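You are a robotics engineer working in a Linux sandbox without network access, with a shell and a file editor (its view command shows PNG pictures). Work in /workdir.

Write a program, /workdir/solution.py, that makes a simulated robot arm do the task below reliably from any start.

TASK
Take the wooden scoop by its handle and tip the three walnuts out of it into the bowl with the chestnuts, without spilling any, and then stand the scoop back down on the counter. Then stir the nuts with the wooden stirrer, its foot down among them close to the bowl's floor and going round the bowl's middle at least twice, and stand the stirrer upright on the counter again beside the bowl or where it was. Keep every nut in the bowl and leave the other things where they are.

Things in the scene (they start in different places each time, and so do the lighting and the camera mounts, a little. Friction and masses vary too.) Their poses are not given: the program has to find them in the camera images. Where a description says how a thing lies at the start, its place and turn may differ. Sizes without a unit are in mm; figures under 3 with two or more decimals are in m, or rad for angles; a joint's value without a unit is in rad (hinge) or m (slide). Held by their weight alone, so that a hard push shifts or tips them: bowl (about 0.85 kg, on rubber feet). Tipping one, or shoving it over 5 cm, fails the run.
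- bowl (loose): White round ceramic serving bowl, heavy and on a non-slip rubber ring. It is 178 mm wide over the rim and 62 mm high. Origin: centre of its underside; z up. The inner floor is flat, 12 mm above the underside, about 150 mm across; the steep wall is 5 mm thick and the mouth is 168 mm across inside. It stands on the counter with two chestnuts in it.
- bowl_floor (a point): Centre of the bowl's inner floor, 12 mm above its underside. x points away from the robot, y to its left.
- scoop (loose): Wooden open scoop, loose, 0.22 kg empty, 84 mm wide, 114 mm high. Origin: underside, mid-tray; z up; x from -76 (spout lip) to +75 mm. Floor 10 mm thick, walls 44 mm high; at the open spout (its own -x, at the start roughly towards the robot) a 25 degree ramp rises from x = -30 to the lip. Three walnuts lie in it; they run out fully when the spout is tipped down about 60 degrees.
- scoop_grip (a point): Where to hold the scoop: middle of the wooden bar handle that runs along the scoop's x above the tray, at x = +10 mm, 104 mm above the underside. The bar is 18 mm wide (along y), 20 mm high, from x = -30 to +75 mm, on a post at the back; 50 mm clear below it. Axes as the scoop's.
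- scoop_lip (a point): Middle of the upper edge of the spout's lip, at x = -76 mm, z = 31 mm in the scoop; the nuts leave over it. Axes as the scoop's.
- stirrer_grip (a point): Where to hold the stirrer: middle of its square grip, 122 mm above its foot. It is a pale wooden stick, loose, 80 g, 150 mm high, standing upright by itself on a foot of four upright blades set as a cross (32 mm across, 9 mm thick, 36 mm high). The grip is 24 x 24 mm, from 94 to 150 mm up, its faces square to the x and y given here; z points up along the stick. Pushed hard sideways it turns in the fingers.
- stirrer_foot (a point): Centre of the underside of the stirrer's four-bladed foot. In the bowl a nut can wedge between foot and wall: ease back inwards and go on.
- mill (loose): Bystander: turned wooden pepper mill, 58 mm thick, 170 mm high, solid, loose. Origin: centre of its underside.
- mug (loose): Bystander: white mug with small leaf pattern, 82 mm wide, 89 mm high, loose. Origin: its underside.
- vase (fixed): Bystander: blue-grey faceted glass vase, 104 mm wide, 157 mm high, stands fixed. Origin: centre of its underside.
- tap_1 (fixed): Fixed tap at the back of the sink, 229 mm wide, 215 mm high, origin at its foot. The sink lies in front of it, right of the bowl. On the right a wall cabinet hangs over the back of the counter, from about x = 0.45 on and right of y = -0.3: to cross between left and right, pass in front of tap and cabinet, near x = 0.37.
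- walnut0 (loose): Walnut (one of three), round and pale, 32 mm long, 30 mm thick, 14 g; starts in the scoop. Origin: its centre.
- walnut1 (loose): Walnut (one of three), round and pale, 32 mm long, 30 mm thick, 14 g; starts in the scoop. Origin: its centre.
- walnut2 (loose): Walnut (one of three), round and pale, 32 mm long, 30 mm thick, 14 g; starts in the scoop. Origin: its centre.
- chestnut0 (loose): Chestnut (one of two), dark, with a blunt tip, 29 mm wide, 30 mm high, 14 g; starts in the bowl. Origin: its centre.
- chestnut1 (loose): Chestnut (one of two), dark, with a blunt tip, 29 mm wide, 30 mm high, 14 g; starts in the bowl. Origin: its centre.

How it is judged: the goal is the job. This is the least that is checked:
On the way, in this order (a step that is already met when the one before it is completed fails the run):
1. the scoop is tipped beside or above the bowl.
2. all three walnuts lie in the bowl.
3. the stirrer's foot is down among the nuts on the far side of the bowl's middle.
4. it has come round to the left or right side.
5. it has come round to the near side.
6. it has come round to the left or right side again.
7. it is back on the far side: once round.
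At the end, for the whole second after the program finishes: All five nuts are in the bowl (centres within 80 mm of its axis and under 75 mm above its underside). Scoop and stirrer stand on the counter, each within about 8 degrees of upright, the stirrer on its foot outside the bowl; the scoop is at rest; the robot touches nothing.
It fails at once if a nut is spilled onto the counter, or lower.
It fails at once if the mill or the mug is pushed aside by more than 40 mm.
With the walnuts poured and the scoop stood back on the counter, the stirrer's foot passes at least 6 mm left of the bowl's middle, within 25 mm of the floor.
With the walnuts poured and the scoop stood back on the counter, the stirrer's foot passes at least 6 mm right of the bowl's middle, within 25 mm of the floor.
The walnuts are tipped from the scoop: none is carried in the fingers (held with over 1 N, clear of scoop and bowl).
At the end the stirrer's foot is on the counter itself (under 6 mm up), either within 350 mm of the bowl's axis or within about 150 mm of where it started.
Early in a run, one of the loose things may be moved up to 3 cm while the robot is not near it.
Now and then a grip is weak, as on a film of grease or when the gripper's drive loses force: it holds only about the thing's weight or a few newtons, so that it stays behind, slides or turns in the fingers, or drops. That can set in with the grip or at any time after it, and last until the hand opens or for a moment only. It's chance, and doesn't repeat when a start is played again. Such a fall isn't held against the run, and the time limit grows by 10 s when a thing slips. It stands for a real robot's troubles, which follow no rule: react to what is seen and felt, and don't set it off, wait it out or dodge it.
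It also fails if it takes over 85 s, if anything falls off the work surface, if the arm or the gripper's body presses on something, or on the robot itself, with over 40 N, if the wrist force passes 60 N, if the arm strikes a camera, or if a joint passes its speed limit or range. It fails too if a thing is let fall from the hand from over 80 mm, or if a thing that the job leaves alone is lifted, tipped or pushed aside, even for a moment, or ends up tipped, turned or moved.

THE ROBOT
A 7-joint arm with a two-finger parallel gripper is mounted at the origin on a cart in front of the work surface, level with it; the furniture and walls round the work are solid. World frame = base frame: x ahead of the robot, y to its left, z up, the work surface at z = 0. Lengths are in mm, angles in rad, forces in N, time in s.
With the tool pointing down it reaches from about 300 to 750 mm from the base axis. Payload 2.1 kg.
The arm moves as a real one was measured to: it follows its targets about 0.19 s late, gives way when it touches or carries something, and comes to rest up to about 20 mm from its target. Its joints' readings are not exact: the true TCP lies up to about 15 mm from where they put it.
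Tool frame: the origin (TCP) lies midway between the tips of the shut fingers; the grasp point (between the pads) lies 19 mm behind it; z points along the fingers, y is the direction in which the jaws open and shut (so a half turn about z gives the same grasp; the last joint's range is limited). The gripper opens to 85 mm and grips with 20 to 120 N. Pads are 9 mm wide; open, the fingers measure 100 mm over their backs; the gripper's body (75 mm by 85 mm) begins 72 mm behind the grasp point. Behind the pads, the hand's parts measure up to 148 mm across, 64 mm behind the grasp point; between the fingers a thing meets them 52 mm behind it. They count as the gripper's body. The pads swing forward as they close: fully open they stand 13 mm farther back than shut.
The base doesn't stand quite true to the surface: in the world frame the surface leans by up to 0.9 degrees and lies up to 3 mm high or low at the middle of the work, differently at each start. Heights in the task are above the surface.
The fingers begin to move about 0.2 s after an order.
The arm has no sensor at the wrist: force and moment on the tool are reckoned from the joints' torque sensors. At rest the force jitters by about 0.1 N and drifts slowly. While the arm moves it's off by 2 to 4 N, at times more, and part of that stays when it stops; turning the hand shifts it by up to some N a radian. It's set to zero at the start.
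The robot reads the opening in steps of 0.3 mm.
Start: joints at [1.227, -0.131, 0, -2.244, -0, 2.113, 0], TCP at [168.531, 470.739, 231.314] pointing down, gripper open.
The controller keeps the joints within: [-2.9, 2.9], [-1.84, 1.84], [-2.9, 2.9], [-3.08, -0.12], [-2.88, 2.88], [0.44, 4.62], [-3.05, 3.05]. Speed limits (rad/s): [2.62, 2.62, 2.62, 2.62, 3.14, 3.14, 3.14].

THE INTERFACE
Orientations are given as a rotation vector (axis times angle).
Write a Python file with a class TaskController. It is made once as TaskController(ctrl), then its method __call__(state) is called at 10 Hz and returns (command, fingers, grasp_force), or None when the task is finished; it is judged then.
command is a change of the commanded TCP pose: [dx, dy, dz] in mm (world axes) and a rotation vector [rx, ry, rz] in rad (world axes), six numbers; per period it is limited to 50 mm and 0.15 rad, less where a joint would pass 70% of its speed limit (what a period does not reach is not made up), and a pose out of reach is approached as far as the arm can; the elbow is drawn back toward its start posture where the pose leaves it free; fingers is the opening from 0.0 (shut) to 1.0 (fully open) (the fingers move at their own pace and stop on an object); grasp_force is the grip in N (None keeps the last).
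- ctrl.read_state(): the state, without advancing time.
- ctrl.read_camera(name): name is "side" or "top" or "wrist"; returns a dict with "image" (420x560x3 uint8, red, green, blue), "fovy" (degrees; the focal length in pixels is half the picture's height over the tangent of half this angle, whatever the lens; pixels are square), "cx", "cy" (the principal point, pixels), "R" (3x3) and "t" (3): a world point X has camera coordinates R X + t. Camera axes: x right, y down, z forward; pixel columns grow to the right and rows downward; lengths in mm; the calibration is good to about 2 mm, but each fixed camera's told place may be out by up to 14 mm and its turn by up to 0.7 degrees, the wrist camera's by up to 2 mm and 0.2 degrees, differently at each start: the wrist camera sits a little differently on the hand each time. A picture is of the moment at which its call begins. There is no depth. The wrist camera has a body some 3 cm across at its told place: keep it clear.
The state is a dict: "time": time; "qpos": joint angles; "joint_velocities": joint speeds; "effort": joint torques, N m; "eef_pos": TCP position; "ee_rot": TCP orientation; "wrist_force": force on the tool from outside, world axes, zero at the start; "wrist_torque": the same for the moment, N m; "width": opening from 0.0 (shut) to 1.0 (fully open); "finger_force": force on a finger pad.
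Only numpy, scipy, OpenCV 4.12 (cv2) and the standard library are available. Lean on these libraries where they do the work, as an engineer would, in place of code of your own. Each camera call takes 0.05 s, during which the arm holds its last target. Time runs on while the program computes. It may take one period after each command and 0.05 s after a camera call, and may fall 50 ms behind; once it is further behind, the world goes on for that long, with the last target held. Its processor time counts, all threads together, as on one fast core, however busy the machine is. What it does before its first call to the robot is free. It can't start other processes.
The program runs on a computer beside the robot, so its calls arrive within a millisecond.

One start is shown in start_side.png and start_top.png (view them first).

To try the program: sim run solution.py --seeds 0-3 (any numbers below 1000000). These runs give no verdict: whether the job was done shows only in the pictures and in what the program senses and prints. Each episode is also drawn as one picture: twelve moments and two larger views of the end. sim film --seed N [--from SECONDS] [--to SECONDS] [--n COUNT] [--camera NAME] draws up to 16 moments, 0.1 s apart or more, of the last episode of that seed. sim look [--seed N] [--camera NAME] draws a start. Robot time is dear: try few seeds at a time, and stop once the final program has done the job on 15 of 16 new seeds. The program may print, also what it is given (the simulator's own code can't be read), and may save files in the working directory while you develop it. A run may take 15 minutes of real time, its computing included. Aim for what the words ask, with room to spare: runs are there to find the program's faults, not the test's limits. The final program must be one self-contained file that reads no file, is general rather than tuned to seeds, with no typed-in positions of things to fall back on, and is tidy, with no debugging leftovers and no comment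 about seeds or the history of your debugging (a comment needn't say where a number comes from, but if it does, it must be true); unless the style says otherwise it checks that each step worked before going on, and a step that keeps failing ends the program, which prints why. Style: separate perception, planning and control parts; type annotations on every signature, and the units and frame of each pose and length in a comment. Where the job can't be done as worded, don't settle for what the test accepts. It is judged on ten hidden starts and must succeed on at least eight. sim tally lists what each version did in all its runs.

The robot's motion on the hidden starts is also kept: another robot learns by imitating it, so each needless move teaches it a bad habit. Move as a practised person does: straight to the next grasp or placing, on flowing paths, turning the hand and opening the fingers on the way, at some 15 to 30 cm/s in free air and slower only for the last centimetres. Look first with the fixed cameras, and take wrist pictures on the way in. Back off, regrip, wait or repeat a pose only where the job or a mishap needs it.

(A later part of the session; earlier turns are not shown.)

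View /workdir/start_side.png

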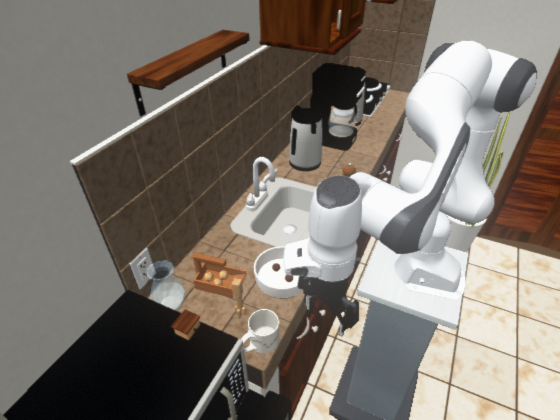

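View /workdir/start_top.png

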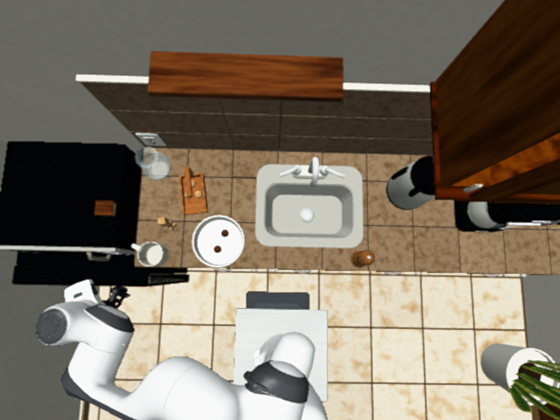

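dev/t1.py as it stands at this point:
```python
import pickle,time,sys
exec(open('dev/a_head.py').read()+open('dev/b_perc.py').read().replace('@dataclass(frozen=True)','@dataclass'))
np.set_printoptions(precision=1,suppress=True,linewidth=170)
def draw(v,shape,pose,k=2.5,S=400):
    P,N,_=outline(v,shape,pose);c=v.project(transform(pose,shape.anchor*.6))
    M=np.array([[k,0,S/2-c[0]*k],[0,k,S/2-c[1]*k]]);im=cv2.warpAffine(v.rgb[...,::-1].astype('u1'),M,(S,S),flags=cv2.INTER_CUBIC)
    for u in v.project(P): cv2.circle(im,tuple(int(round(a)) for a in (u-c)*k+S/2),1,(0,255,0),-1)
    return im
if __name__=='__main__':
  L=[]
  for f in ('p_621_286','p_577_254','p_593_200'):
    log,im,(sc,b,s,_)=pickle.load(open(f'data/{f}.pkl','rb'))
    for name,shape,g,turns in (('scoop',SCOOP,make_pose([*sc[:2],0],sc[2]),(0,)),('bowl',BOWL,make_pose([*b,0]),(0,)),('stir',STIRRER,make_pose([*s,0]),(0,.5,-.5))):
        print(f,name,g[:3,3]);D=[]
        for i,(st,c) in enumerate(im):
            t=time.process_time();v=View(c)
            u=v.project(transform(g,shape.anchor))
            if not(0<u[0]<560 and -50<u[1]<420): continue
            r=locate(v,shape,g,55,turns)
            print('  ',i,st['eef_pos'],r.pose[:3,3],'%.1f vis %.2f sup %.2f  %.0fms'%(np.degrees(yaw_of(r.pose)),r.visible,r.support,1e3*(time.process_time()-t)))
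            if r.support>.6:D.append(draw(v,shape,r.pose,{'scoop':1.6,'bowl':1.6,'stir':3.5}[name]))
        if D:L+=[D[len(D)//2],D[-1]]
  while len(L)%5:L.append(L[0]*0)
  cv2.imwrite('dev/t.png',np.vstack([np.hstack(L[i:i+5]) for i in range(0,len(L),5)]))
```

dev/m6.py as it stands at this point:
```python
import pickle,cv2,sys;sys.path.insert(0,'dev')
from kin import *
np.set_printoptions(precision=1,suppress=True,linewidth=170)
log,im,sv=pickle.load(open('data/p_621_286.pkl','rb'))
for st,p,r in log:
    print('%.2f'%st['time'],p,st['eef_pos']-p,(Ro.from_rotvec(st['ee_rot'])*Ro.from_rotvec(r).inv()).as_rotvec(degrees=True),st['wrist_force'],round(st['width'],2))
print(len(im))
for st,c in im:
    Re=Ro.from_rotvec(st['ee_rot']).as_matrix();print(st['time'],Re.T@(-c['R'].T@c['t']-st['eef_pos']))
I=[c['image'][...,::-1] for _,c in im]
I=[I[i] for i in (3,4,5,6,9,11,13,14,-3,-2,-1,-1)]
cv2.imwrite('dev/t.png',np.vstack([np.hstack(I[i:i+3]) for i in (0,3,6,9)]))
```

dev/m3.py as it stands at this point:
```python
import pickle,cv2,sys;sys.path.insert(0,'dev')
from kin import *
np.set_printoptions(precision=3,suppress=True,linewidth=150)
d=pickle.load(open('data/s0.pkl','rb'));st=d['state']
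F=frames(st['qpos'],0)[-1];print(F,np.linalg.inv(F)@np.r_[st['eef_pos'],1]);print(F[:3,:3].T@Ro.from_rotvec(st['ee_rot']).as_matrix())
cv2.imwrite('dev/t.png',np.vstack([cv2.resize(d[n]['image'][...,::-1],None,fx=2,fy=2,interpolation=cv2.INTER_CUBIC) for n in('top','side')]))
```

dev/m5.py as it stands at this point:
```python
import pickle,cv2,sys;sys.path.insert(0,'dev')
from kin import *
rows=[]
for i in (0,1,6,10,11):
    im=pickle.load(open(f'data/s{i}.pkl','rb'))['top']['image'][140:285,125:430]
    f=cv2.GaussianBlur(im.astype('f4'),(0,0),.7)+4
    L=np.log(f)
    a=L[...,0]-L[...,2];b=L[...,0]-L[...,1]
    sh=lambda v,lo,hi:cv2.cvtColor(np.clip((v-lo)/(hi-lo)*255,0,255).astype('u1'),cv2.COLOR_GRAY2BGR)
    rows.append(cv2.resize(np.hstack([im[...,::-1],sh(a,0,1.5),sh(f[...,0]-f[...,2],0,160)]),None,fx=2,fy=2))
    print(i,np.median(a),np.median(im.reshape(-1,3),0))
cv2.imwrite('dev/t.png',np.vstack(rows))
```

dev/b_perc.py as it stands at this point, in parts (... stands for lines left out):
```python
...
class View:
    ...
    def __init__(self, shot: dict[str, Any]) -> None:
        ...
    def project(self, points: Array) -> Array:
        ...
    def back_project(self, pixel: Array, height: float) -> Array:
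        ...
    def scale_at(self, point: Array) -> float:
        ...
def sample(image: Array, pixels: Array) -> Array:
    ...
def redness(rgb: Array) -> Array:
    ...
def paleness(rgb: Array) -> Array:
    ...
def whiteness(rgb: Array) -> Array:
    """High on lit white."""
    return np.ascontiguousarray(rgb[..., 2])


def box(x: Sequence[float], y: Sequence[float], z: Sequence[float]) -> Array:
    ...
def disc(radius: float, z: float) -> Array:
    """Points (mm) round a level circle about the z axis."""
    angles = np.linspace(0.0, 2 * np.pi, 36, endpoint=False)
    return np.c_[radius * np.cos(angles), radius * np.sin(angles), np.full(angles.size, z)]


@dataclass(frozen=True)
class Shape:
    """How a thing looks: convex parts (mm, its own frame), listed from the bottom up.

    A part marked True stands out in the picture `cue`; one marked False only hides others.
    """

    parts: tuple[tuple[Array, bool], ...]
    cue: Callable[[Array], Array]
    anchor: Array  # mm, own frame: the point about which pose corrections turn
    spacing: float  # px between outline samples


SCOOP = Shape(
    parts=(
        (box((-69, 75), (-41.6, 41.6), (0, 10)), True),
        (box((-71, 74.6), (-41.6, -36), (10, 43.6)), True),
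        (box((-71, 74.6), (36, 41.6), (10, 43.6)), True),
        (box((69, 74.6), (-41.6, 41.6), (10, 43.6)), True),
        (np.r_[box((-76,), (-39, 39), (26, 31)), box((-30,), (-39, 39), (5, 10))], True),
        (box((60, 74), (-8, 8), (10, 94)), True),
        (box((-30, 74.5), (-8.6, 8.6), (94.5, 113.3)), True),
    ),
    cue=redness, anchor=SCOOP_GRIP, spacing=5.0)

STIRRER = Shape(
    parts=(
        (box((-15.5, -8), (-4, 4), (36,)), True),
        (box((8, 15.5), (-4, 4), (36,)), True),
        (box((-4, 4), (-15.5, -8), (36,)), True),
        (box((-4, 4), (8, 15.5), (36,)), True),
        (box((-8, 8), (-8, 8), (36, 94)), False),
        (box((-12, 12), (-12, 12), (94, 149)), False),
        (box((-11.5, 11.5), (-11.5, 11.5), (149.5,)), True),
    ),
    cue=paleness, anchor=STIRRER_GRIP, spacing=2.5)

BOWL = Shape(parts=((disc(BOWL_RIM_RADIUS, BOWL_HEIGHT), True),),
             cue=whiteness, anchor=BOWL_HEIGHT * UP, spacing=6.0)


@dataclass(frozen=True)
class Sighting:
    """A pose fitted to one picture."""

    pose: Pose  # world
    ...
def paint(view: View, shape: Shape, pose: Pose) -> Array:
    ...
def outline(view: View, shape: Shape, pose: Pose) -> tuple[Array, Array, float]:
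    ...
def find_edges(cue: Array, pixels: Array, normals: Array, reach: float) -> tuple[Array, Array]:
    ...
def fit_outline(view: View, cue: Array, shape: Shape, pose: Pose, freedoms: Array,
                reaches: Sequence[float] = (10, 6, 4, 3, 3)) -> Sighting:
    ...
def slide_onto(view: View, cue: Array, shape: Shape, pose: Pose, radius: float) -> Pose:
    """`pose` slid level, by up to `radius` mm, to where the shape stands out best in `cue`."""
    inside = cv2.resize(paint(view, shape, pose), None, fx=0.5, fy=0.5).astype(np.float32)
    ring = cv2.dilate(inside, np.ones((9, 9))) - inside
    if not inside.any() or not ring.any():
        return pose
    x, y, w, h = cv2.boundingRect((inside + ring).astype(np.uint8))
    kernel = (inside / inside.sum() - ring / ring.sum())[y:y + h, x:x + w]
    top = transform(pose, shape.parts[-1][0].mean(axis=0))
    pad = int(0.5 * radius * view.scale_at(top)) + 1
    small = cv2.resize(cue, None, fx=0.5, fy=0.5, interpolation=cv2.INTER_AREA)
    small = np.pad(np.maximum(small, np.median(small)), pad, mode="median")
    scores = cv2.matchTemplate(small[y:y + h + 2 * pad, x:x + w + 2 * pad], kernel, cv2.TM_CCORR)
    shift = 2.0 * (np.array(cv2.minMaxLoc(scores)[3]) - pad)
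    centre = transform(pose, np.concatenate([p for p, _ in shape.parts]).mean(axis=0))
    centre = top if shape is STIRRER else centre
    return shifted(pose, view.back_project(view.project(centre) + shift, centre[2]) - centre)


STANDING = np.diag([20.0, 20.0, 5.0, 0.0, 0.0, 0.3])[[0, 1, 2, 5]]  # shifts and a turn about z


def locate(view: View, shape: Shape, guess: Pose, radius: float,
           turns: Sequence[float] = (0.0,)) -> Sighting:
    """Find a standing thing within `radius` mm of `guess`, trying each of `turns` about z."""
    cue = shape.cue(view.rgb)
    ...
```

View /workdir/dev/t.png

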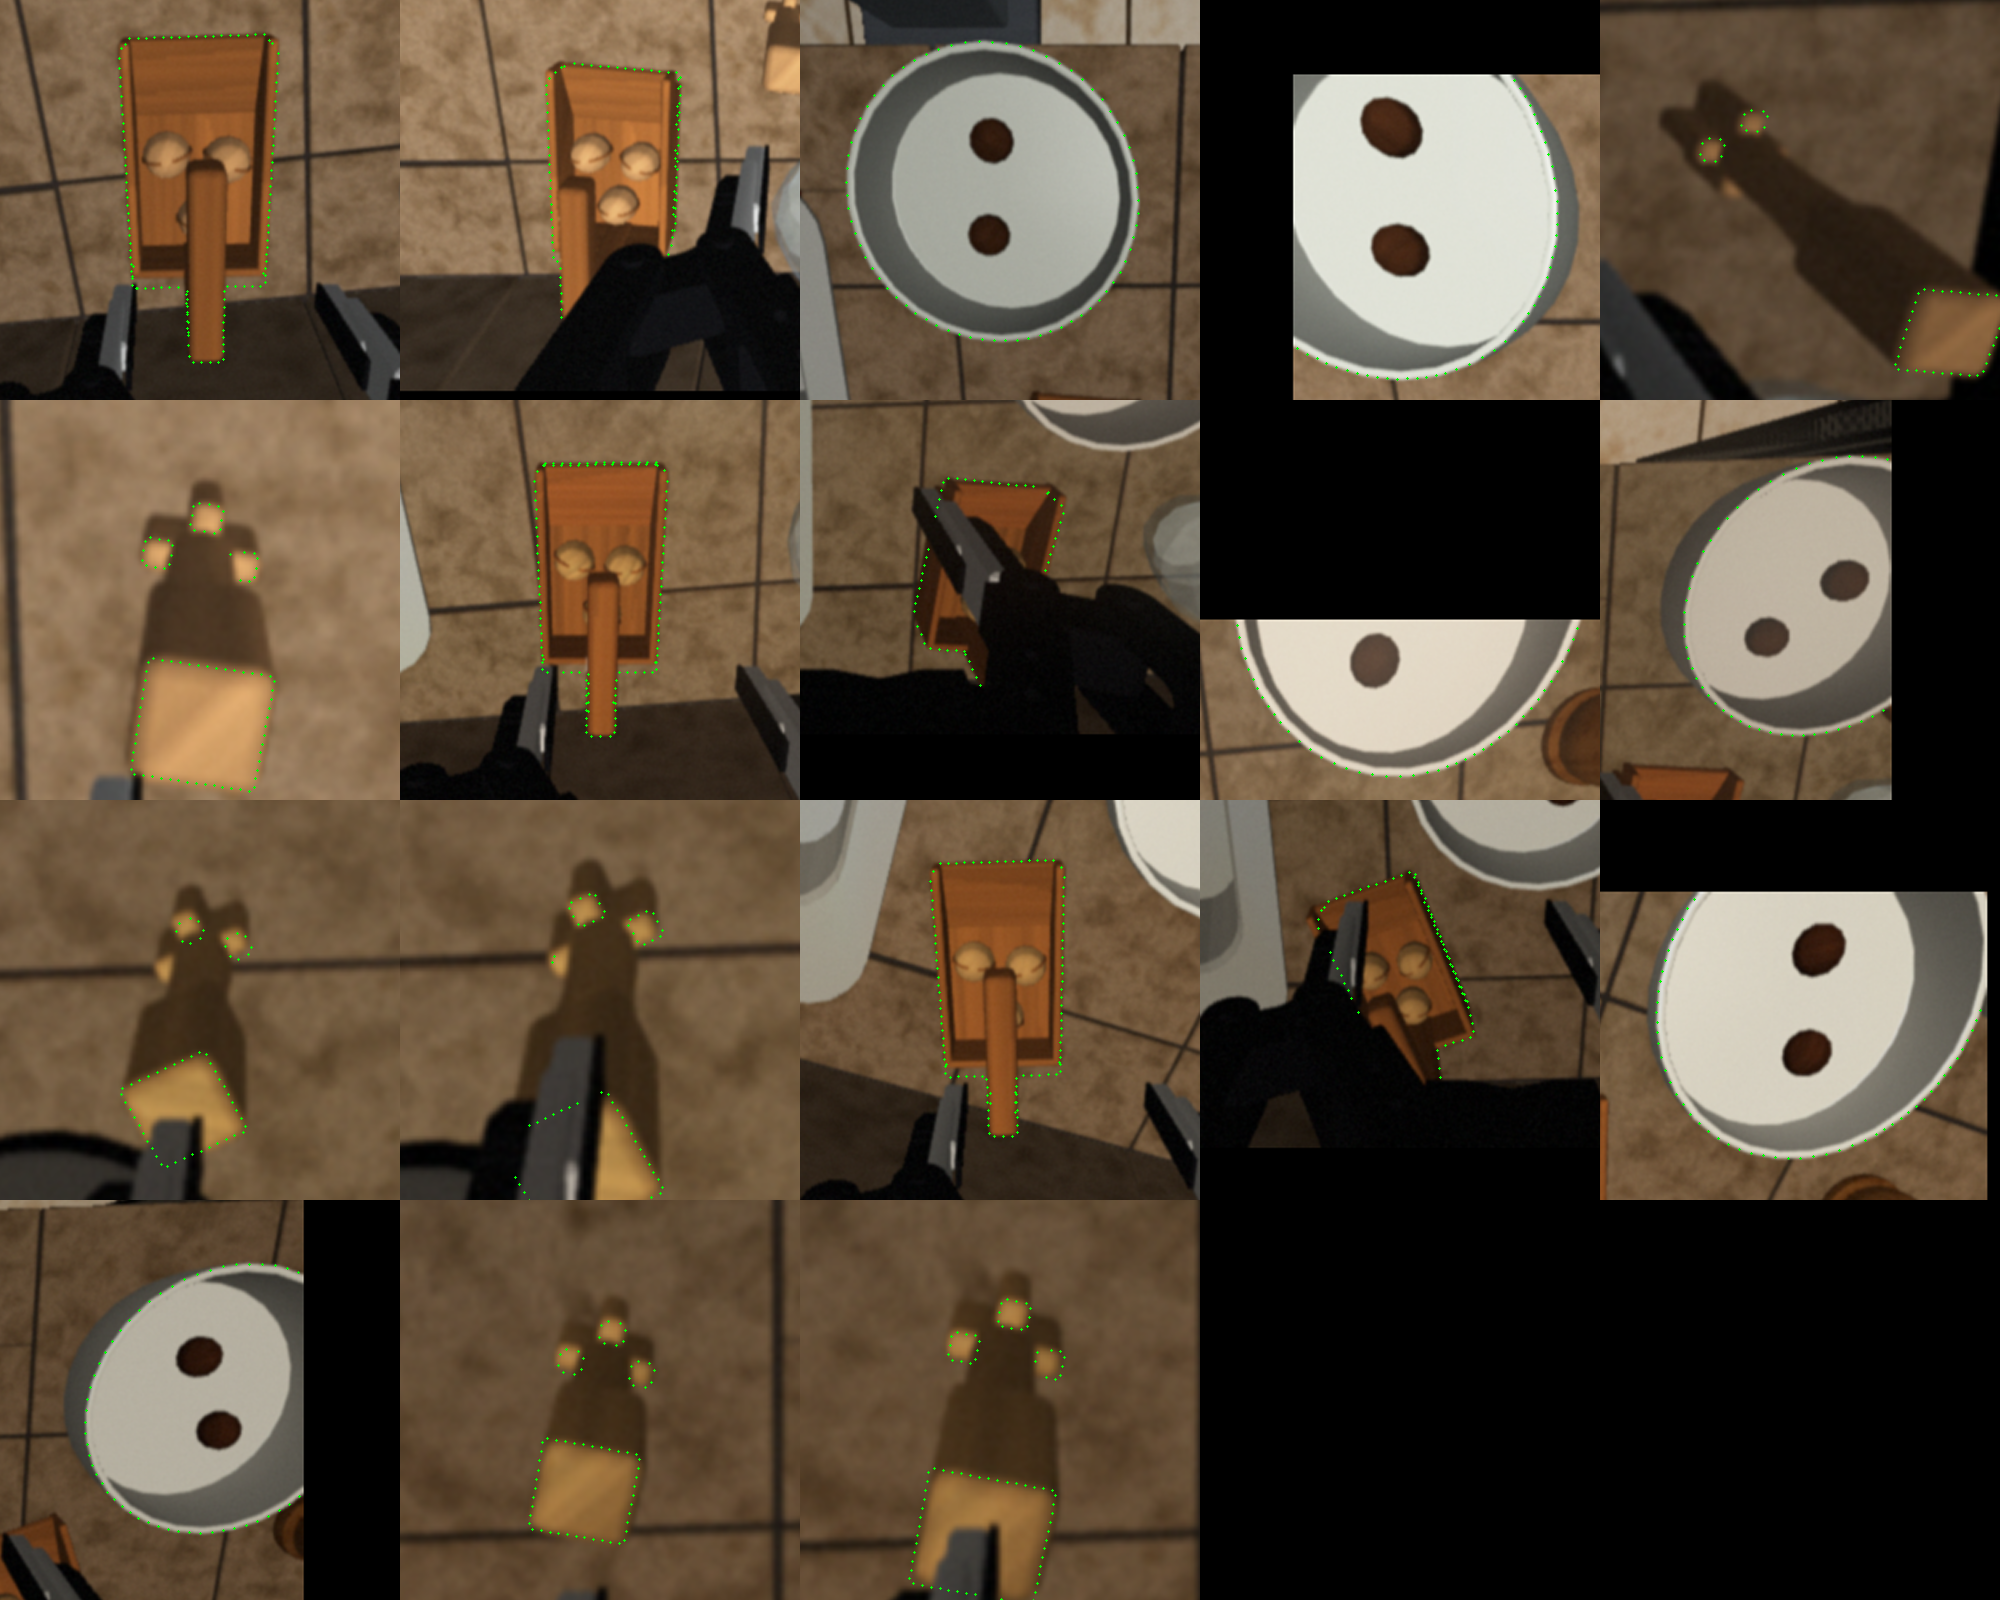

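```bash
cd /workdir; cat > dev/t2.py <<'E'
exec(open('dev/t1.py').read().split("if __name__")[0])
np.set_printoptions(precision=2)
# straightness of the long counter edges
def straight(v,a,b,cue,sgn):
    a,b=np.array(a,float),np.array(b,float);s=np.linspace(0,1,120);P=a+s[:,None]*(b-a);n=np.array([-(b-a)[1],(b-a)[0]])/norm(b-a)*sgn
    o,f=find_edges(cue,P,np.tile(n,(120,1)),6);x=2*s-1
    r=least_squares(lambda c:np.polyval(c,x)-o,[0,0,0],loss='cauchy',f_scale=.3);print('sag px',r.x,np.median(abs(r.fun)))
log,im,_=pickle.load(open('data/p_621_286.pkl','rb'))
v=View(im[14][1]);straight(v,(5,75),(540,56),v.rgb[...,2].copy(),1)
v=View(im[19][1]);straight(v,(403,10),(383,260),v.rgb[...,0].copy(),-1)
v=View(pickle.load(open('data/s0.pkl','rb'))['top']);straight(v,(205,267.5),(540,269.5),v.rgb[...,2].copy(),-1);straight(v,(90,76),(440,79),v.rgb[...,2].copy(),-1)
data=[pickle.load(open(f'data/{f}.pkl','rb')) for f in ('p_621_286','p_577_254','p_593_200')]
def calib(make,x0,groups,cue):
    x=np.array(x0,float)
    for it in range(5):
        sh=make(x);A=[];B=[];G=len(groups);n=len(x)
        for gi,g in enumerate(groups):
            for v in g['views']:
                P,N,_=outline(v,sh,g['pose']);U=v.project(P);o,f=find_edges(sh.cue(v.rgb),U,N,5 if it<3 else 3)
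                L=transform(np.linalg.inv(g['pose']),P)
                J=np.zeros((len(P),n+4*G))
                # locate each sample on a pair of corners
                C=np.concatenate([p for p,s in sh.parts if s]);own=np.concatenate([[k]*len(p) for k,(p,s) in enumerate(sh.parts) if s])
                I,K=np.where(np.triu(own[:,None]==own[None],1));d=C[K]-C[I];t=np.clip(np.einsum('nkj,kj->nk',L[:,None]-C[I],d)/(d*d).sum(1),0,1)
                e=np.linalg.norm(C[I]+t[...,None]*d-L[:,None],axis=2);k=e.argmin(1);t=t[np.arange(len(L)),k][:,None]
                for j in range(n):
                    C2=np.concatenate([p for p,s in make(x+.01*np.eye(n)[j]).parts if s]);L2=C2[I[k]]*(1-t)+C2[K[k]]*t
                    J[:,j]=((v.project(transform(g['pose'],L2))-U)*N).sum(1)/.01
                for j,a in enumerate((0,1,2,5)):
                    J[:,n+4*gi+j]=((v.project(transform(displaced(g['pose'],np.eye(6)[a]*1e-4),L))-U)*N).sum(1)/1e-4
                A.append(J[f>8]);B.append(o[f>8])
        A=np.r_[np.concatenate(A),.5*np.eye(n+4*G)];B=np.r_[np.concatenate(B),np.zeros(n+4*G)]
        r=least_squares(lambda z:A@z-B,np.zeros(n+4*G),jac=lambda z:A.copy(),loss='cauchy',f_scale=1 if it<3 else .5)
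        x+=r.x[:n]
        for gi,g in enumerate(groups):
            z=r.x[n+4*gi:n+4*gi+4];g['pose']=displaced(g['pose'],np.r_[z[:3],0,0,z[3]])
    print(x,np.median(abs(r.fun)),[g['pose'][:3,3] for g in groups]);return make(x)
def mk(x):
    fl,wf,w,back,wh,lw,bf,bb,bw,bt=x
    return Shape(((box((fl,back),(-w,w),(0,10)),True),(box((wf,back),(-w,-36),(10,wh)),True),(box((wf,back),(36,w),(10,wh)),True),(box((back-6,back),(-w,w),(10,wh)),True),
    (np.r_[box((-76,),(-lw,lw),(26,31)),box((-30,),(-39,39),(5,10))],True),(box((60,74),(-7,7),(10,94)),True),(box((bf,bb),(-bw,bw),(94.5,bt)),True)),redness,SCOOP_GRIP,4.)
G=[]
for log,im,(sc,b,s,_) in data:
    for idx in ((9,10,11,12,13),(4,),(5,),(6,)):
        V=[View(im[i][1]) for i in idx];G.append(dict(views=V,pose=locate(V[0],SCOOP,make_pose([*sc[:2],0],sc[2]),55).pose))
sh=calib(mk,[-69,-71,41.6,71,43.6,39,-30,74.5,8.6,113.3],G,redness)
L=[draw(g['views'][-1],sh,g['pose'],3,600) for g in (G[0],G[1],G[9])]
def mk(x):
    a,b,c,t=x
    return Shape(((box((-a,-b),(-c,c),(36,)),True),(box((a,b),(-c,c),(36,)),True),(box((-c,c),(-a,-b),(36,)),True),(box((-c,c),(a,b),(36,)),True),(box((-8,8),(-8,8),(36,94)),False),(box((-12,12),(-12,12),(94,149)),False),(box((-t,t),(-t,t),(149.5,)),True)),paleness,STIRRER_GRIP,2.)
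G=[]
for (log,im,(sc,b,s,_)),idxs in zip(data,(((17,18,19),(9,10),(14,15)),((19,20),),((19,20,21),))):
    for idx in idxs:
        V=[View(im[i][1]) for i in idx];G.append(dict(views=V,pose=locate(V[0],STIRRER,make_pose([*s,0]),55,(0,.5,-.5)).pose))
sh=calib(mk,[15.5,8,4,11.5],G,paleness)
L+=[draw(g['views'][-1],sh,g['pose'],5,600) for g in (G[0],G[1],G[4])]
cv2.imwrite('dev/t.png',np.vstack([np.hstack(L[:3]),np.hstack(L[3:])]))
E
OMP_NUM_THREADS=1 python3 dev/t2.py
```

View /workdir/dev/t.png

```text
sag px [-1.77 -1.88 -0.85] 0.45008251170664665
sag px [-0.01 -0.79  0.21] 0.20059970762246637
sag px [-0.92 -0.59  0.77] 4.884289641730447
sag px [-1.41 -0.09  2.15] 0.966806957056992
[-67.14 -72.98  42.23  69.87  34.43  43.05 -27.05  76.91   8.98 105.15] 0.5044498364980892 [array([616.85, 282.51,  18.85]), array([626.45, 290.36,  18.58]), array([621.66, 287.28,  18.83]), array([616.94, 284.44,  20.51]), array([595.08, 234.35,  12.37]), array([604.36, 241.52,  12.34]), array([601.64, 238.49,  11.89]), array([596.87, 236.03,  13.14]), array([602.15, 190.13,  13.59]), array([608.62, 198.32,  16.27]), array([605.22, 194.66,  16.47]), array([603.84, 191.07,  13.21])]
[14.92  7.91  3.46 11.41] 0.6639293724832147 [array([509.72, 411.73,   0.72]), array([502.13, 404.54,  16.07]), array([503.51, 415.01,   7.08]), array([ 441.46, -393.95,   10.09]), array([ 384.08, -377.01,    1.32])]
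```

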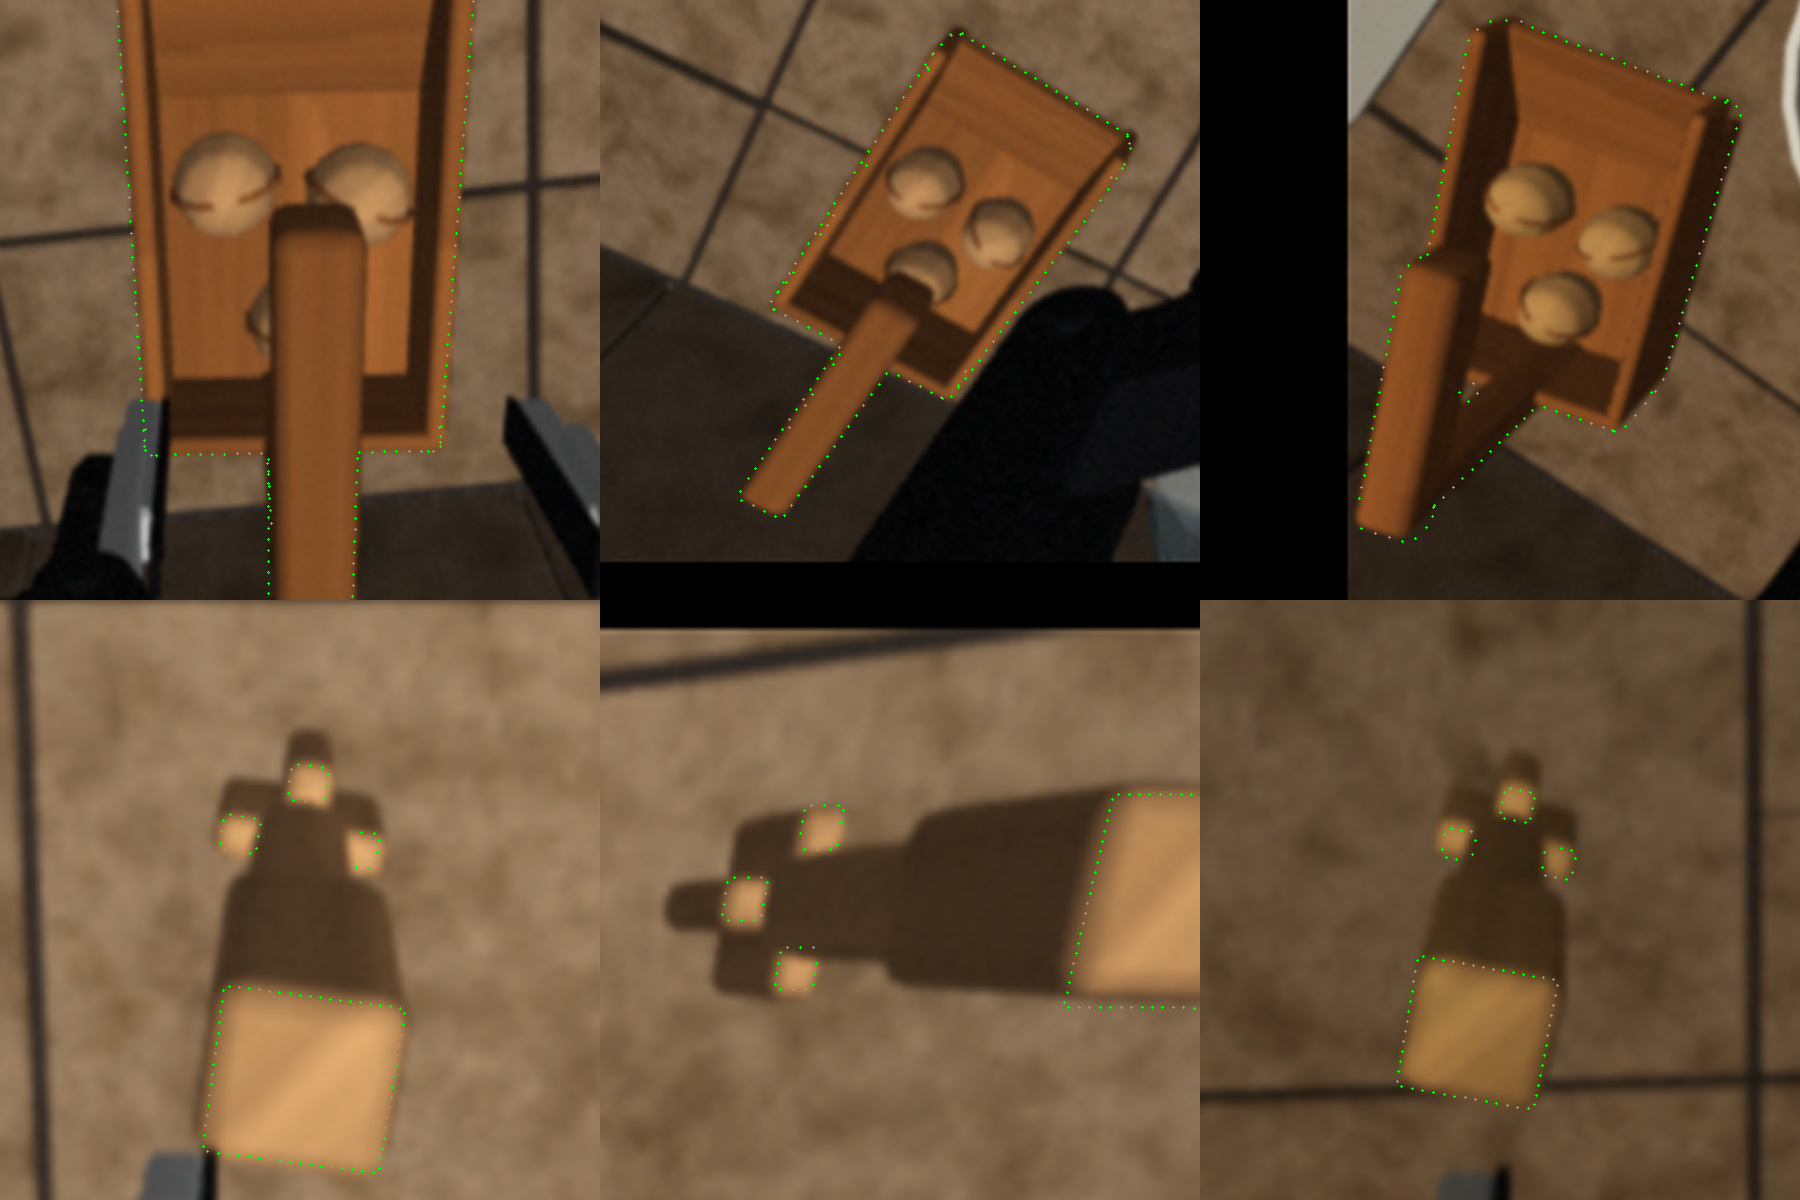

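```bash
cd /workdir; cat > dev/t3.py <<'E'
exec(open('dev/t1.py').read().split("if __name__")[0])
np.set_printoptions(precision=3)
def lines(c):
    v=View(c);g=np.log(v.rgb[...,0]+10);bh=cv2.morphologyEx(g,cv2.MORPH_BLACKHAT,np.ones((9,9)));bh[v.rgb[...,0]<45]=0
    H=cv2.HoughLinesP((bh>.2).astype('u1'),1,np.pi/720,150,minLineLength=200,maxLineGap=12);out=[]
    for l in ([] if H is None else H[:,0]):
        a,b=l[:2]*1.,l[2:]*1.;s=np.linspace(0,1,80);P=a+s[:,None]*(b-a);n=np.array([-(b-a)[1],(b-a)[0]])/norm(b-a)
        o=np.arange(-6,6.1,.5);pr=np.maximum(sample(bh,P[:,None]+o[:,None]*n)-.12,0);ok=pr.sum(1)>.2
        if ok.sum()<50: continue
        off=(pr*o).sum(1)[ok]/pr.sum(1)[ok];Q=(P[ok]+off[:,None]*n-v.centre)/v.focal
        def sag(k):
            U=Q*(1+k*(Q**2).sum(1))[:,None];x=U@[n[1],-n[0]];y=U@n*v.focal;x=(x-x.min())/np.ptp(x)*2-1
            r=least_squares(lambda c:np.polyval(c,x)-y,np.polyfit(x,y,2),loss='cauchy',f_scale=.2);return r.x[0],np.median(abs(r.fun))
        s0,e=sag(0);s1,_=sag(.05)
        if e<.2: out.append((s0,(s1-s0)/.05))
    return out
for f in ('p_621_286','p_577_254','p_593_200'):
    O=np.array(sum((lines(c) for _,c in pickle.load(open(f'data/{f}.pkl','rb'))[1]),[]))
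    r=least_squares(lambda k:O[:,0]+k*O[:,1],[0],loss='cauchy',f_scale=.2);print(f,len(O),r.x,np.median(abs(r.fun)),np.median(abs(O[:,0])),np.abs(O[:,1]).max())
O=np.array(sum((lines(pickle.load(open(f'data/s{i}.pkl','rb'))['top']) for i in range(12)),[]))
r=least_squares(lambda k:O[:,0]+k*O[:,1],[0],loss='cauchy',f_scale=.2);print('top',len(O),r.x,np.median(abs(r.fun)),np.median(abs(O[:,0])),np.abs(O[:,1]).max())
E
OMP_NUM_THREADS=1 python3 dev/t3.py
```

```text
p_621_286 125 [0.002] 0.11470851861031242 0.1114640823224965 22.890285553369786
p_577_254 90 [0.] 0.07604345983806204 0.07231168809534383 46.58441030899709
p_593_200 77 [-0.002] 0.05333247788032685 0.08095409151409347 57.98520135918782
top 20 [-0.011] 0.1307540284444735 0.11043763266906666 13.965801661017228
```

```bash
cd /workdir; python3 - <<'E'
s=open('dev/t2.py').read()
s=s.replace("fl,wf,w,back,wh,lw,bf,bb,bw,bt=x","fl,wf,w,back,lx,lw,bf,bw,wf2=x;wh=43;bt=113;bb=74.5")
s=s.replace("box((-76,),(-lw,lw),(26,31))","box((lx,),(-lw,lw),(27,)),box((lx+2,),(-lw,lw),(31,))")
s=s.replace("[-69,-71,41.6,71,43.6,39,-30,74.5,8.6,113.3]","[-69,-71,41.6,71,-78,39,-30,8.6,0]")
s=s[:s.index("log,im,_=")]+s[s.index("data=["):]
s+='''
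def mk(x): return Shape(((disc(x[0],62),True),),whiteness,62*UP,5.)
G=[]
for (log,im,(sc,b,s,_)),idxs in zip(data,(((17,18,19),),((9,10,11),),((9,10,11,12),))):
    for idx in idxs:
        V=[View(im[i][1]) for i in idx];G.append(dict(views=V,pose=locate(V[0],BOWL,make_pose([*b,0]),55).pose))
calib(mk,[89],G,0)
'''
open('dev/t2b.py','w').write(s)
E
OMP_NUM_THREADS=1 python3 dev/t2b.py
```

```text
[-66.93 -73.8   42.01  66.94 -77.12  44.67 -29.97   8.82  -0.  ] 0.5012468901292186 [array([618.77, 282.38,  11.66]), array([631.01, 289.96,   9.58]), array([624.99, 287.1 ,  11.3 ]), array([620.16, 284.44,  12.95]), array([597.41, 234.17,   4.77]), array([609.44, 241.37,   6.74]), array([604.38, 238.36,   6.32]), array([599.9 , 235.8 ,   5.15]), array([604.13, 190.95,   6.11]), array([615.21, 197.81,   3.97]), array([608.47, 195.21,   7.3 ]), array([606.72, 192.24,   6.3 ])]
[14.92  7.91  3.46 11.41] 0.6639293724832147 [array([509.72, 411.73,   0.72]), array([502.13, 404.54,  16.07]), array([503.51, 415.01,   7.08]), array([ 441.46, -393.95,   10.09]), array([ 384.08, -377.01,    1.32])]
[86.87] 0.27189427422565005 [array([403.12, 236.11,  17.46]), array([393.05, 299.4 ,  10.43]), array([429.47, 284.72,  12.06])]
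```

```bash
cd /workdir; python3 - <<'E'
s=open('dev/b_perc.py').read()
a=s.index("        (box((-69, 75)");b=s.index("    ),\n    cue=redness")
s=s[:a]+'''        (box((-67, 67), (-42, 42), (0, 10)), True),
        (box((-74, 67), (-42, -36), (27, 43)), True),
        (box((-74, 67), (36, 42), (27, 43)), True),
        (box((-67, 67), (-42, 42), (10, 43)), True),
        (np.r_[box((-77,), (-42, 42), (27,)), box((-75,), (-42, 42), (31,)),
               box((-30,), (-42, 42), (5, 10))], True),
        (box((60, 74), (-7, 7), (10, 94)), True),
        (box((-30, 74.5), (-8.8, 8.8), (94.5, 113)), True),
'''+s[b:]
a=s.index("        (box((-15.5, -8)");b=s.index("        (box((-8, 8), (-8, 8)")
s=s[:a]+'''        (box((-15, -8), (-3.5, 3.5), (36,)), True),
        (box((8, 15), (-3.5, 3.5), (36,)), True),
        (box((-3.5, 3.5), (-15, -8), (36,)), True),
        (box((-3.5, 3.5), (8, 15), (36,)), True),
'''+s[b:]
s=s.replace("box((-11.5, 11.5), (-11.5, 11.5), (149.5,))","box((-11.4, 11.4), (-11.4, 11.4), (149.5,))")
s=s.replace('''    """High on lit white."""
    return np.ascontiguousarray(rgb[..., 2])''','''    """High on white, the more so where it is lit."""
    return 100.0 * rgb[..., 2] / (rgb[..., 0] + 20.0) + 0.3 * rgb[..., 2]''')
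a=s.index("    top = transform(pose, shape.parts[-1]");b=s.index("STANDING = ")
s=s[:a]+'''    top = transform(pose, shape.parts[-1][0].mean(axis=0))
    pad = int(0.5 * radius * view.scale_at(top)) + 1
    small = cv2.resize(cue, None, fx=0.5, fy=0.5, interpolation=cv2.INTER_AREA)
    level = float(np.median(small))
    small = np.pad(np.maximum(small, level), pad, constant_values=level)
    scores = cv2.matchTemplate(small[y:y + h + 2 * pad, x:x + w + 2 * pad], kernel, cv2.TM_CCORR)
    shift = 2.0 * (np.array(cv2.minMaxLoc(scores)[3]) - pad)
    centre = transform(pose, shape.middle)
    return shifted(pose, view.back_project(view.project(centre) + shift, centre[2]) - centre)


'''
s=s.replace("    top = transform(pose, shape.parts[-1][0].mean(axis=0))\n    pad = int(0.5 * radius * view.scale_at(top)) + 1\n","    centre = transform(pose, shape.middle)\n    pad = int(0.5 * radius * view.scale_at(centre)) + 1\n").replace("pad)\n    centre = transform(pose, shape.middle)\n","pad)\n")
s=s.replace("    spacing: float  # px between outline samples\n","    middle: Array  # mm, own frame: the middle of what stands out, seen from above\n    spacing: float  # px between outline samples\n    min_support: float  # share of the outline that a true fit finds in the picture\n")
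s=s.replace("anchor=SCOOP_GRIP, spacing=5.0","anchor=SCOOP_GRIP, middle=40 * UP, spacing=5.0, min_support=0.7")
s=s.replace("anchor=STIRRER_GRIP, spacing=2.5","anchor=STIRRER_GRIP, middle=STIRRER_HEIGHT * UP, spacing=2.5,\n    min_support=0.75")
s=s.replace("BOWL = Shape(parts=((disc(BOWL_RIM_RADIUS, BOWL_HEIGHT), True),),\n             cue=whiteness, anchor=BOWL_HEIGHT * UP, spacing=6.0)","BOWL = Shape(\n    parts=((disc(BOWL_RIM_RADIUS, BOWL_HEIGHT), True),),\n    cue=whiteness, anchor=BOWL_HEIGHT * UP, middle=BOWL_HEIGHT * UP, spacing=6.0, min_support=0.75)")
s+='''# Freedoms of a standing thing. The small tilts cover the lean of the counter and of the wrist.
STANDING = np.diag([20.0, 20.0, 5.0, 0.004, 0.004, 0.3])


def upright(shape: Shape, pose: Pose) -> Pose:
    """`pose` with its tilt taken out about the shape's anchor."""
    return make_pose(transform(pose, shape.anchor), yaw_of(pose)) @ make_pose(-shape.anchor)


def locate(view: View, shape: Shape, guess: Pose, radius: float,
           turns: Sequence[float] = (0.0,)) -> Sighting:
    """Find a standing thing within `radius` mm of `guess`, trying each of `turns` about z."""
    cue = shape.cue(view.rgb)
    starts = [guess] + [slide_onto(view, cue, shape, guess, radius) @ make_pose((0, 0, 0), turn)
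                        for turn in turns]
    tries = [fit_outline(view, cue, shape, start, STANDING, (10, 5)) for start in starts]
    best = max(tries, key=lambda sighting: sighting.support * min(sighting.visible, 0.5))
    return fit_outline(view, cue, shape, best.pose, STANDING, (4, 3, 3))


class Tracker:
    """Keeps the best estimate of where a standing thing is, from wrist pictures."""

    def __init__(self, shape: Shape, pose: Pose, turns: Sequence[float] = (0.0,)) -> None:
        self.shape = shape
        self.pose = pose  # world
        self.turns = turns  # rad, tried while the thing's turn is unknown
        self.sightings = 0

    def update(self, view: View) -> bool:
        """Take in a picture; True if the thing was recognised in it."""
        column, row = view.project(transform(self.pose, self.shape.middle))
        if not (0 < column < view.rgb.shape[1] and 0 < row < view.rgb.shape[0]):
            return False
        if self.sightings:
            seen = locate(view, self.shape, self.pose, 45.0)
        else:
            seen = locate(view, self.shape, self.pose, 75.0, self.turns)
        pose = upright(self.shape, seen.pose)
        if seen.visible < 0.65 or seen.support < self.shape.min_support or abs(pose[2, 3]) > 35:
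            return False
        self.pose = pose
        self.sightings += 1
        return True


@dataclass(frozen=True)
class Survey:
    """Rough poses (world) of the things, from the overhead camera."""

    scoop: Pose
    bowl: Pose
    stirrer: Pose
    mill: Pose


MAP_STEP = 2.5  # mm per cell of the counter map
COUNTER = np.stack(np.meshgrid(np.arange(285, 740, MAP_STEP), np.arange(-520, 540, MAP_STEP),
                               [0.0], indexing="ij"), axis=-1)[:, :, 0]  # mm, world: searched area


def best_match(cue_map: Array, footprint: Array) -> tuple[float, Array]:
    """Greatest contrast of a footprint mask with its surround, and where (mm, world) it is."""
    inside = footprint.astype(np.float32)
    ring = cv2.dilate(inside, np.ones((11, 11))) - inside
    contrast = cv2.filter2D(cue_map, -1, inside / inside.sum() - ring / ring.sum())
    return float(contrast.max()), COUNTER[np.unravel_index(contrast.argmax(), contrast.shape)]


def survey(view: View) -> Survey:
    """Find the things on the counter in an overhead picture."""
    def mapped(cue: Array, height: float) -> Array:
        """The cue on the counter map, for things at `height` mm, floored at the counter's."""
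        values = sample(cue, view.project(COUNTER + height * UP))
        return np.maximum(values, np.median(values))

    def blanked(values: Array, height: float, places: Sequence[tuple[Array, float]]) -> Array:
        """A map at `height` mm without what lies within a radius (mm) of given world points."""
        for point, radius in places:
            seen_at = view.back_project(view.project(point), height)
            near = np.linalg.norm(COUNTER[..., :2] - seen_at[:2], axis=2) < radius
            values = np.where(near, values.min(), values)
        return values

    x, y = MAP_STEP * np.mgrid[-44:45, -44:45]
    red = redness(view.rgb)
    tray_map = mapped(red, 30.0)
    trays = [(*best_match(tray_map, (abs(x * np.cos(yaw) + y * np.sin(yaw)) < 73)
                          & (abs(y * np.cos(yaw) - x * np.sin(yaw)) < SCOOP_HALF_WIDTH)), yaw)
             for yaw in np.arange(-1.0, 1.01, 0.1)]
    scoop_contrast, scoop, scoop_yaw = max(trays, key=lambda tray: tray[0])
    scoop_pose = make_pose(scoop, scoop_yaw)
    bowl_contrast, bowl = best_match(mapped(whiteness(view.rgb), BOWL_HEIGHT),
                                     np.hypot(x, y) < BOWL_RIM_RADIUS)
    taken = [(transform(scoop_pose, np.array([along, 0.0, 30.0])), 56.0) for along in (-45, 0, 45)]
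    taken.append((bowl + BOWL_HEIGHT * UP, BOWL_RIM_RADIUS))
    _, mill = best_match(blanked(mapped(red, 100.0), 100.0, taken), np.hypot(x, y) < MILL_RADIUS)
    tops = blanked(mapped(paleness(view.rgb), STIRRER_HEIGHT), STIRRER_HEIGHT, taken)
    stirrer_contrast, stirrer = best_match(tops, np.hypot(x, y) < 12.5)
    print(scoop_contrast, bowl_contrast, stirrer_contrast)
    return Survey(scoop_pose, make_pose(bowl), make_pose(stirrer), make_pose(mill))


'''
open('dev/b_perc.py','w').write(s)
E
cat > dev/t4.py <<'E'
exec(open('dev/t1.py').read().split("if __name__")[0])
for i in range(12):
    t=time.process_time();s=survey(View(pickle.load(open(f'data/s{i}.pkl','rb'))['top']))
    print('   ',i,s.scoop[:2,3],round(yaw_of(s.scoop),2),s.bowl[:2,3],s.stirrer[:2,3],s.mill[:2,3],round(time.process_time()-t,3))
for f in ('p_621_286','p_577_254','p_593_200'):
    log,im,(sc,b,s,_)=pickle.load(open(f'data/{f}.pkl','rb'))
    T=[Tracker(SCOOP,make_pose([*sc[:2],0],sc[2])),Tracker(BOWL,make_pose([*b,0])),Tracker(STIRRER,make_pose([*s,0]),(0,.5,-.5))]
    for i,(st,c) in enumerate(im):
        t=time.process_time();v=View(c)
        print(i,*[('%22s %5.1f'%(k.pose[:3,3],np.degrees(yaw_of(k.pose))) if k.update(v) else ' '*28) for k in T],round(time.process_time()-t,3))
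E
OMP_NUM_THREADS=1 python3 dev/t4.py
```

```text
43.4737548828125 57.913734436035156 33.835201263427734
    0 [615.  287.5] -0.1 [397.5 240. ] [507.5 435. ] [ 337.5 -250. ] 0.262
52.93385314941406 50.868499755859375 82.7211685180664
    1 [572.5 255. ] -0.1 [375. 325.] [ 405.  -357.5] [ 552.5 -520. ] 0.23
46.90818786621094 56.84599685668945 73.2595443725586
    2 [625. 275.] -0.1 [397.5 215. ] [537.5 462.5] [ 585. -520.] 0.209
44.19748306274414 56.31018829345703 71.8120346069336
    3 [525. 320.] -0.4 [382.5 200. ] [442.5 437.5] [ 352.5 -340. ] 0.208
44.84882736206055 64.19173431396484 45.708961486816406
    4 [590.  257.5] -0.1 [390. 270.] [ 347.5 -352.5] [ 550. -520.] 0.237
49.15298080444336 60.20635986328125 56.28194808959961
    5 [575. 230.] -0.5 [380. 285.] [567.5 375. ] [ 570. -520.] 0.216
36.06678771972656 57.27058410644531 46.07763671875
    6 [602.5 265. ] -0.3 [380. 255.] [522.5 472.5] [ 720. -520.] 0.239
49.086631774902344 63.24076843261719 51.07697296142578
    7 [607.5 197.5] 0.1 [397.5 257.5] [ 422.5 -342.5] [472.5 400. ] 0.268
49.86921691894531 58.72398376464844 60.435157775878906
    8 [600. 235.] -0.2 [387.5 307.5] [530.  387.5] [ 322.5 -280. ] 0.27
50.74578094482422 63.28709030151367 43.44746780395508
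    9 [595.  332.5] 0.1 [400.  237.5] [490. 465.] [ 592.5 -520. ] 0.275
40.39543914794922 55.9227409362793 64.10443878173828
    10 [590. 200.] 0.3 [420.  302.5] [ 372.5 -340. ] [ 565. -520.] 0.271
47.767635345458984 57.517513275146484 59.95695114135742
    11 [560.  312.5] -0.4 [380. 215.] [ 320. -360.] [500.  412.5] 0.285
0                                                                                        0.004
1                                                                                        0.003
2                                                              [506.7 439.8  11.8]  -6.9 0.074
3                                 [401.4 241.2  11.9]  -1.1                              0.082
4    [632.5 289.7  12.4]  -3.9    [401.1 237.9  10.9]  -1.5    [504.5 435.6   8.5]  -6.6 0.083
5    [625.  287.3  11.5]  -4.0    [400.4 234.6  10. ]  -1.6                              0.076
6    [619.8 284.9  13.2]  -3.9                                 [500.2 429.2   6.9]  -6.8 0.083
7    [619.3 282.5  11.9]  -4.0                                 [499.  426.3   7.9]  -6.9 0.06
8    [619.3 281.8  10.9]  -4.0                                 [498.7 425.4   8.1]  -7.9 0.058
9    [619.2 281.5  11.3]  -3.9                                                           0.059
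10    [619.5 281.6  10.8]  -3.9                                 [502.4 412.2   2.2]  -6.5 0.058
11    [618.6 282.2  11.2]  -3.9                                 [501.5 411.3   3.8]  -7.1 0.059
12    [617.5 283.   11.3]  -3.8                                                           0.036
13    [617.3 283.1  11.5]  -3.8                                                           0.036
14    [624.8 286.9   9. ]  -3.8    [398.4 233.8   9.7]  -1.4    [503.7 415.    6.9]  -7.3 0.078
15    [624.7 286.8  10.4]  -3.7    [398.5 234.1   9.6]  -1.5    [503.2 414.3   8.2]  -7.7 0.079
16                                 [400.6 233.5   9.9]  -1.6    [507.5 414.8   3.7]  -7.6 0.08
17    [623.5 285.3  13.8]  -4.1    [402.6 232.5   9.9]  -0.1    [509.6 411.9   1.3]  -6.1 0.082
18    [624.3 284.3  12.6]  -4.4                                 [510.5 411.   -1.4]  -5.8 0.079
19    [622.5 285.2  12.5]  -3.9                                 [508.7 411.7   3.1]  -7.1 0.074
0                                                                                        0.025
1                                 [398.5 317.2   8.5]  -1.1                              0.031
2                                 [398.1 315.2   8.3]  -1.6                              0.021
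3                                 [397.3 312.3   7.9]  -2.7                              0.048
4    [613.8 240.7   4.8]  -4.1    [396.3 309.1   6.9]  -2.1                              0.056
5    [604.6 238.3   6.5]  -3.8    [395.1 306.    5.7]  -1.1                              0.053
6    [599.6 235.9   5.8]  -3.9    [393.7 303.3   4.5]  -0.8                              0.053
7    [598.7 234.4   4.8]  -3.8                                                           0.056
8    [598.1 233.6   4.8]  -3.9                                                           0.036
9    [598.1 233.8   4.5]  -4.0                                                           0.032
10    [597.8 233.9   4.9]  -4.0                                                           0.031
11    [597.5 234.4   4.7]  -3.9                                                           0.033
12    [596.9 235.    5. ]  -3.8                                                           0.033
13    [596.5 235.    5.1]  -3.8                                                           0.034
14                                 [395.5 305.7   6.1]   0.3                              0.054
15                                 [395.2 305.6   6.1]  -0.4                              0.041
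16    [601.9 236.6   6.3]  -4.3    [392.6 304.7   5.4]  -2.0                              0.05
17    [597.6 238.6  -1.7]  -4.6    [387.7 303.    3.9]  -0.2                              0.051
18                                                                                        0.033
19                                                           [ 446.5 -399.     0.9]  23.7 0.037
20                                                           [ 442.8 -397.2   -1.1]  24.4 0.017
21                                                           [ 441.7 -396.7   -0.7]  24.0 0.017
22                                                                                        0.024
0                                                                                        0.002
1                                                                                        0.023
2                                 [435.3 302.5  10.9]  -1.8                              0.03
3                                 [434.5 299.5  10.4]  -1.1                              0.021
4    [613.8 198.1   5. ]  20.4    [433.1 296.2   9.4]  -2.0                              0.047
5    [607.4 195.6   7.8]  20.6    [431.8 293.    7.9]  -2.0                              0.046
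6    [606.3 192.8   6.7]  20.7    [430.5 290.1   6.8]  -2.0                              0.043
7    [605.  190.8   6.2]  20.9    [429.4 288.4   5.6]  -2.2                              0.054
8    [604.8 190.1   5.6]  20.8                                                           0.056
9    [604.7 190.1   5.7]  20.7                                                           0.057
10    [604.7 190.    5.7]  20.8                                                           0.058
11    [604.2 190.7   5.6]  20.8                                                           0.055
12    [603.4 191.3   6.1]  20.9                                                           0.062
13    [603.3 191.3   6. ]  20.9                                                           0.062
14                                 [432.5 291.2   8.3]  -2.0                              0.057
15    [610.5 191.    3.3]  20.5    [432.4 291.1   8.2]  -2.7                              0.058
16                                 [429.7 290.4   7.3]  -1.8                              0.058
17                                 [425.2 288.9   6.2]  -1.5                              0.06
18                                                                                        0.037
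19                                                           [ 389.6 -379.5   -1.8] -12.2 0.045
20                                                           [ 387.8 -378.3   -8.4] -12.3 0.025
21                                                           [ 386.4 -377.4   -6.6] -12.9 0.026
22                                                           [ 385.6 -376.    -1.2] -13.4 0.028
```

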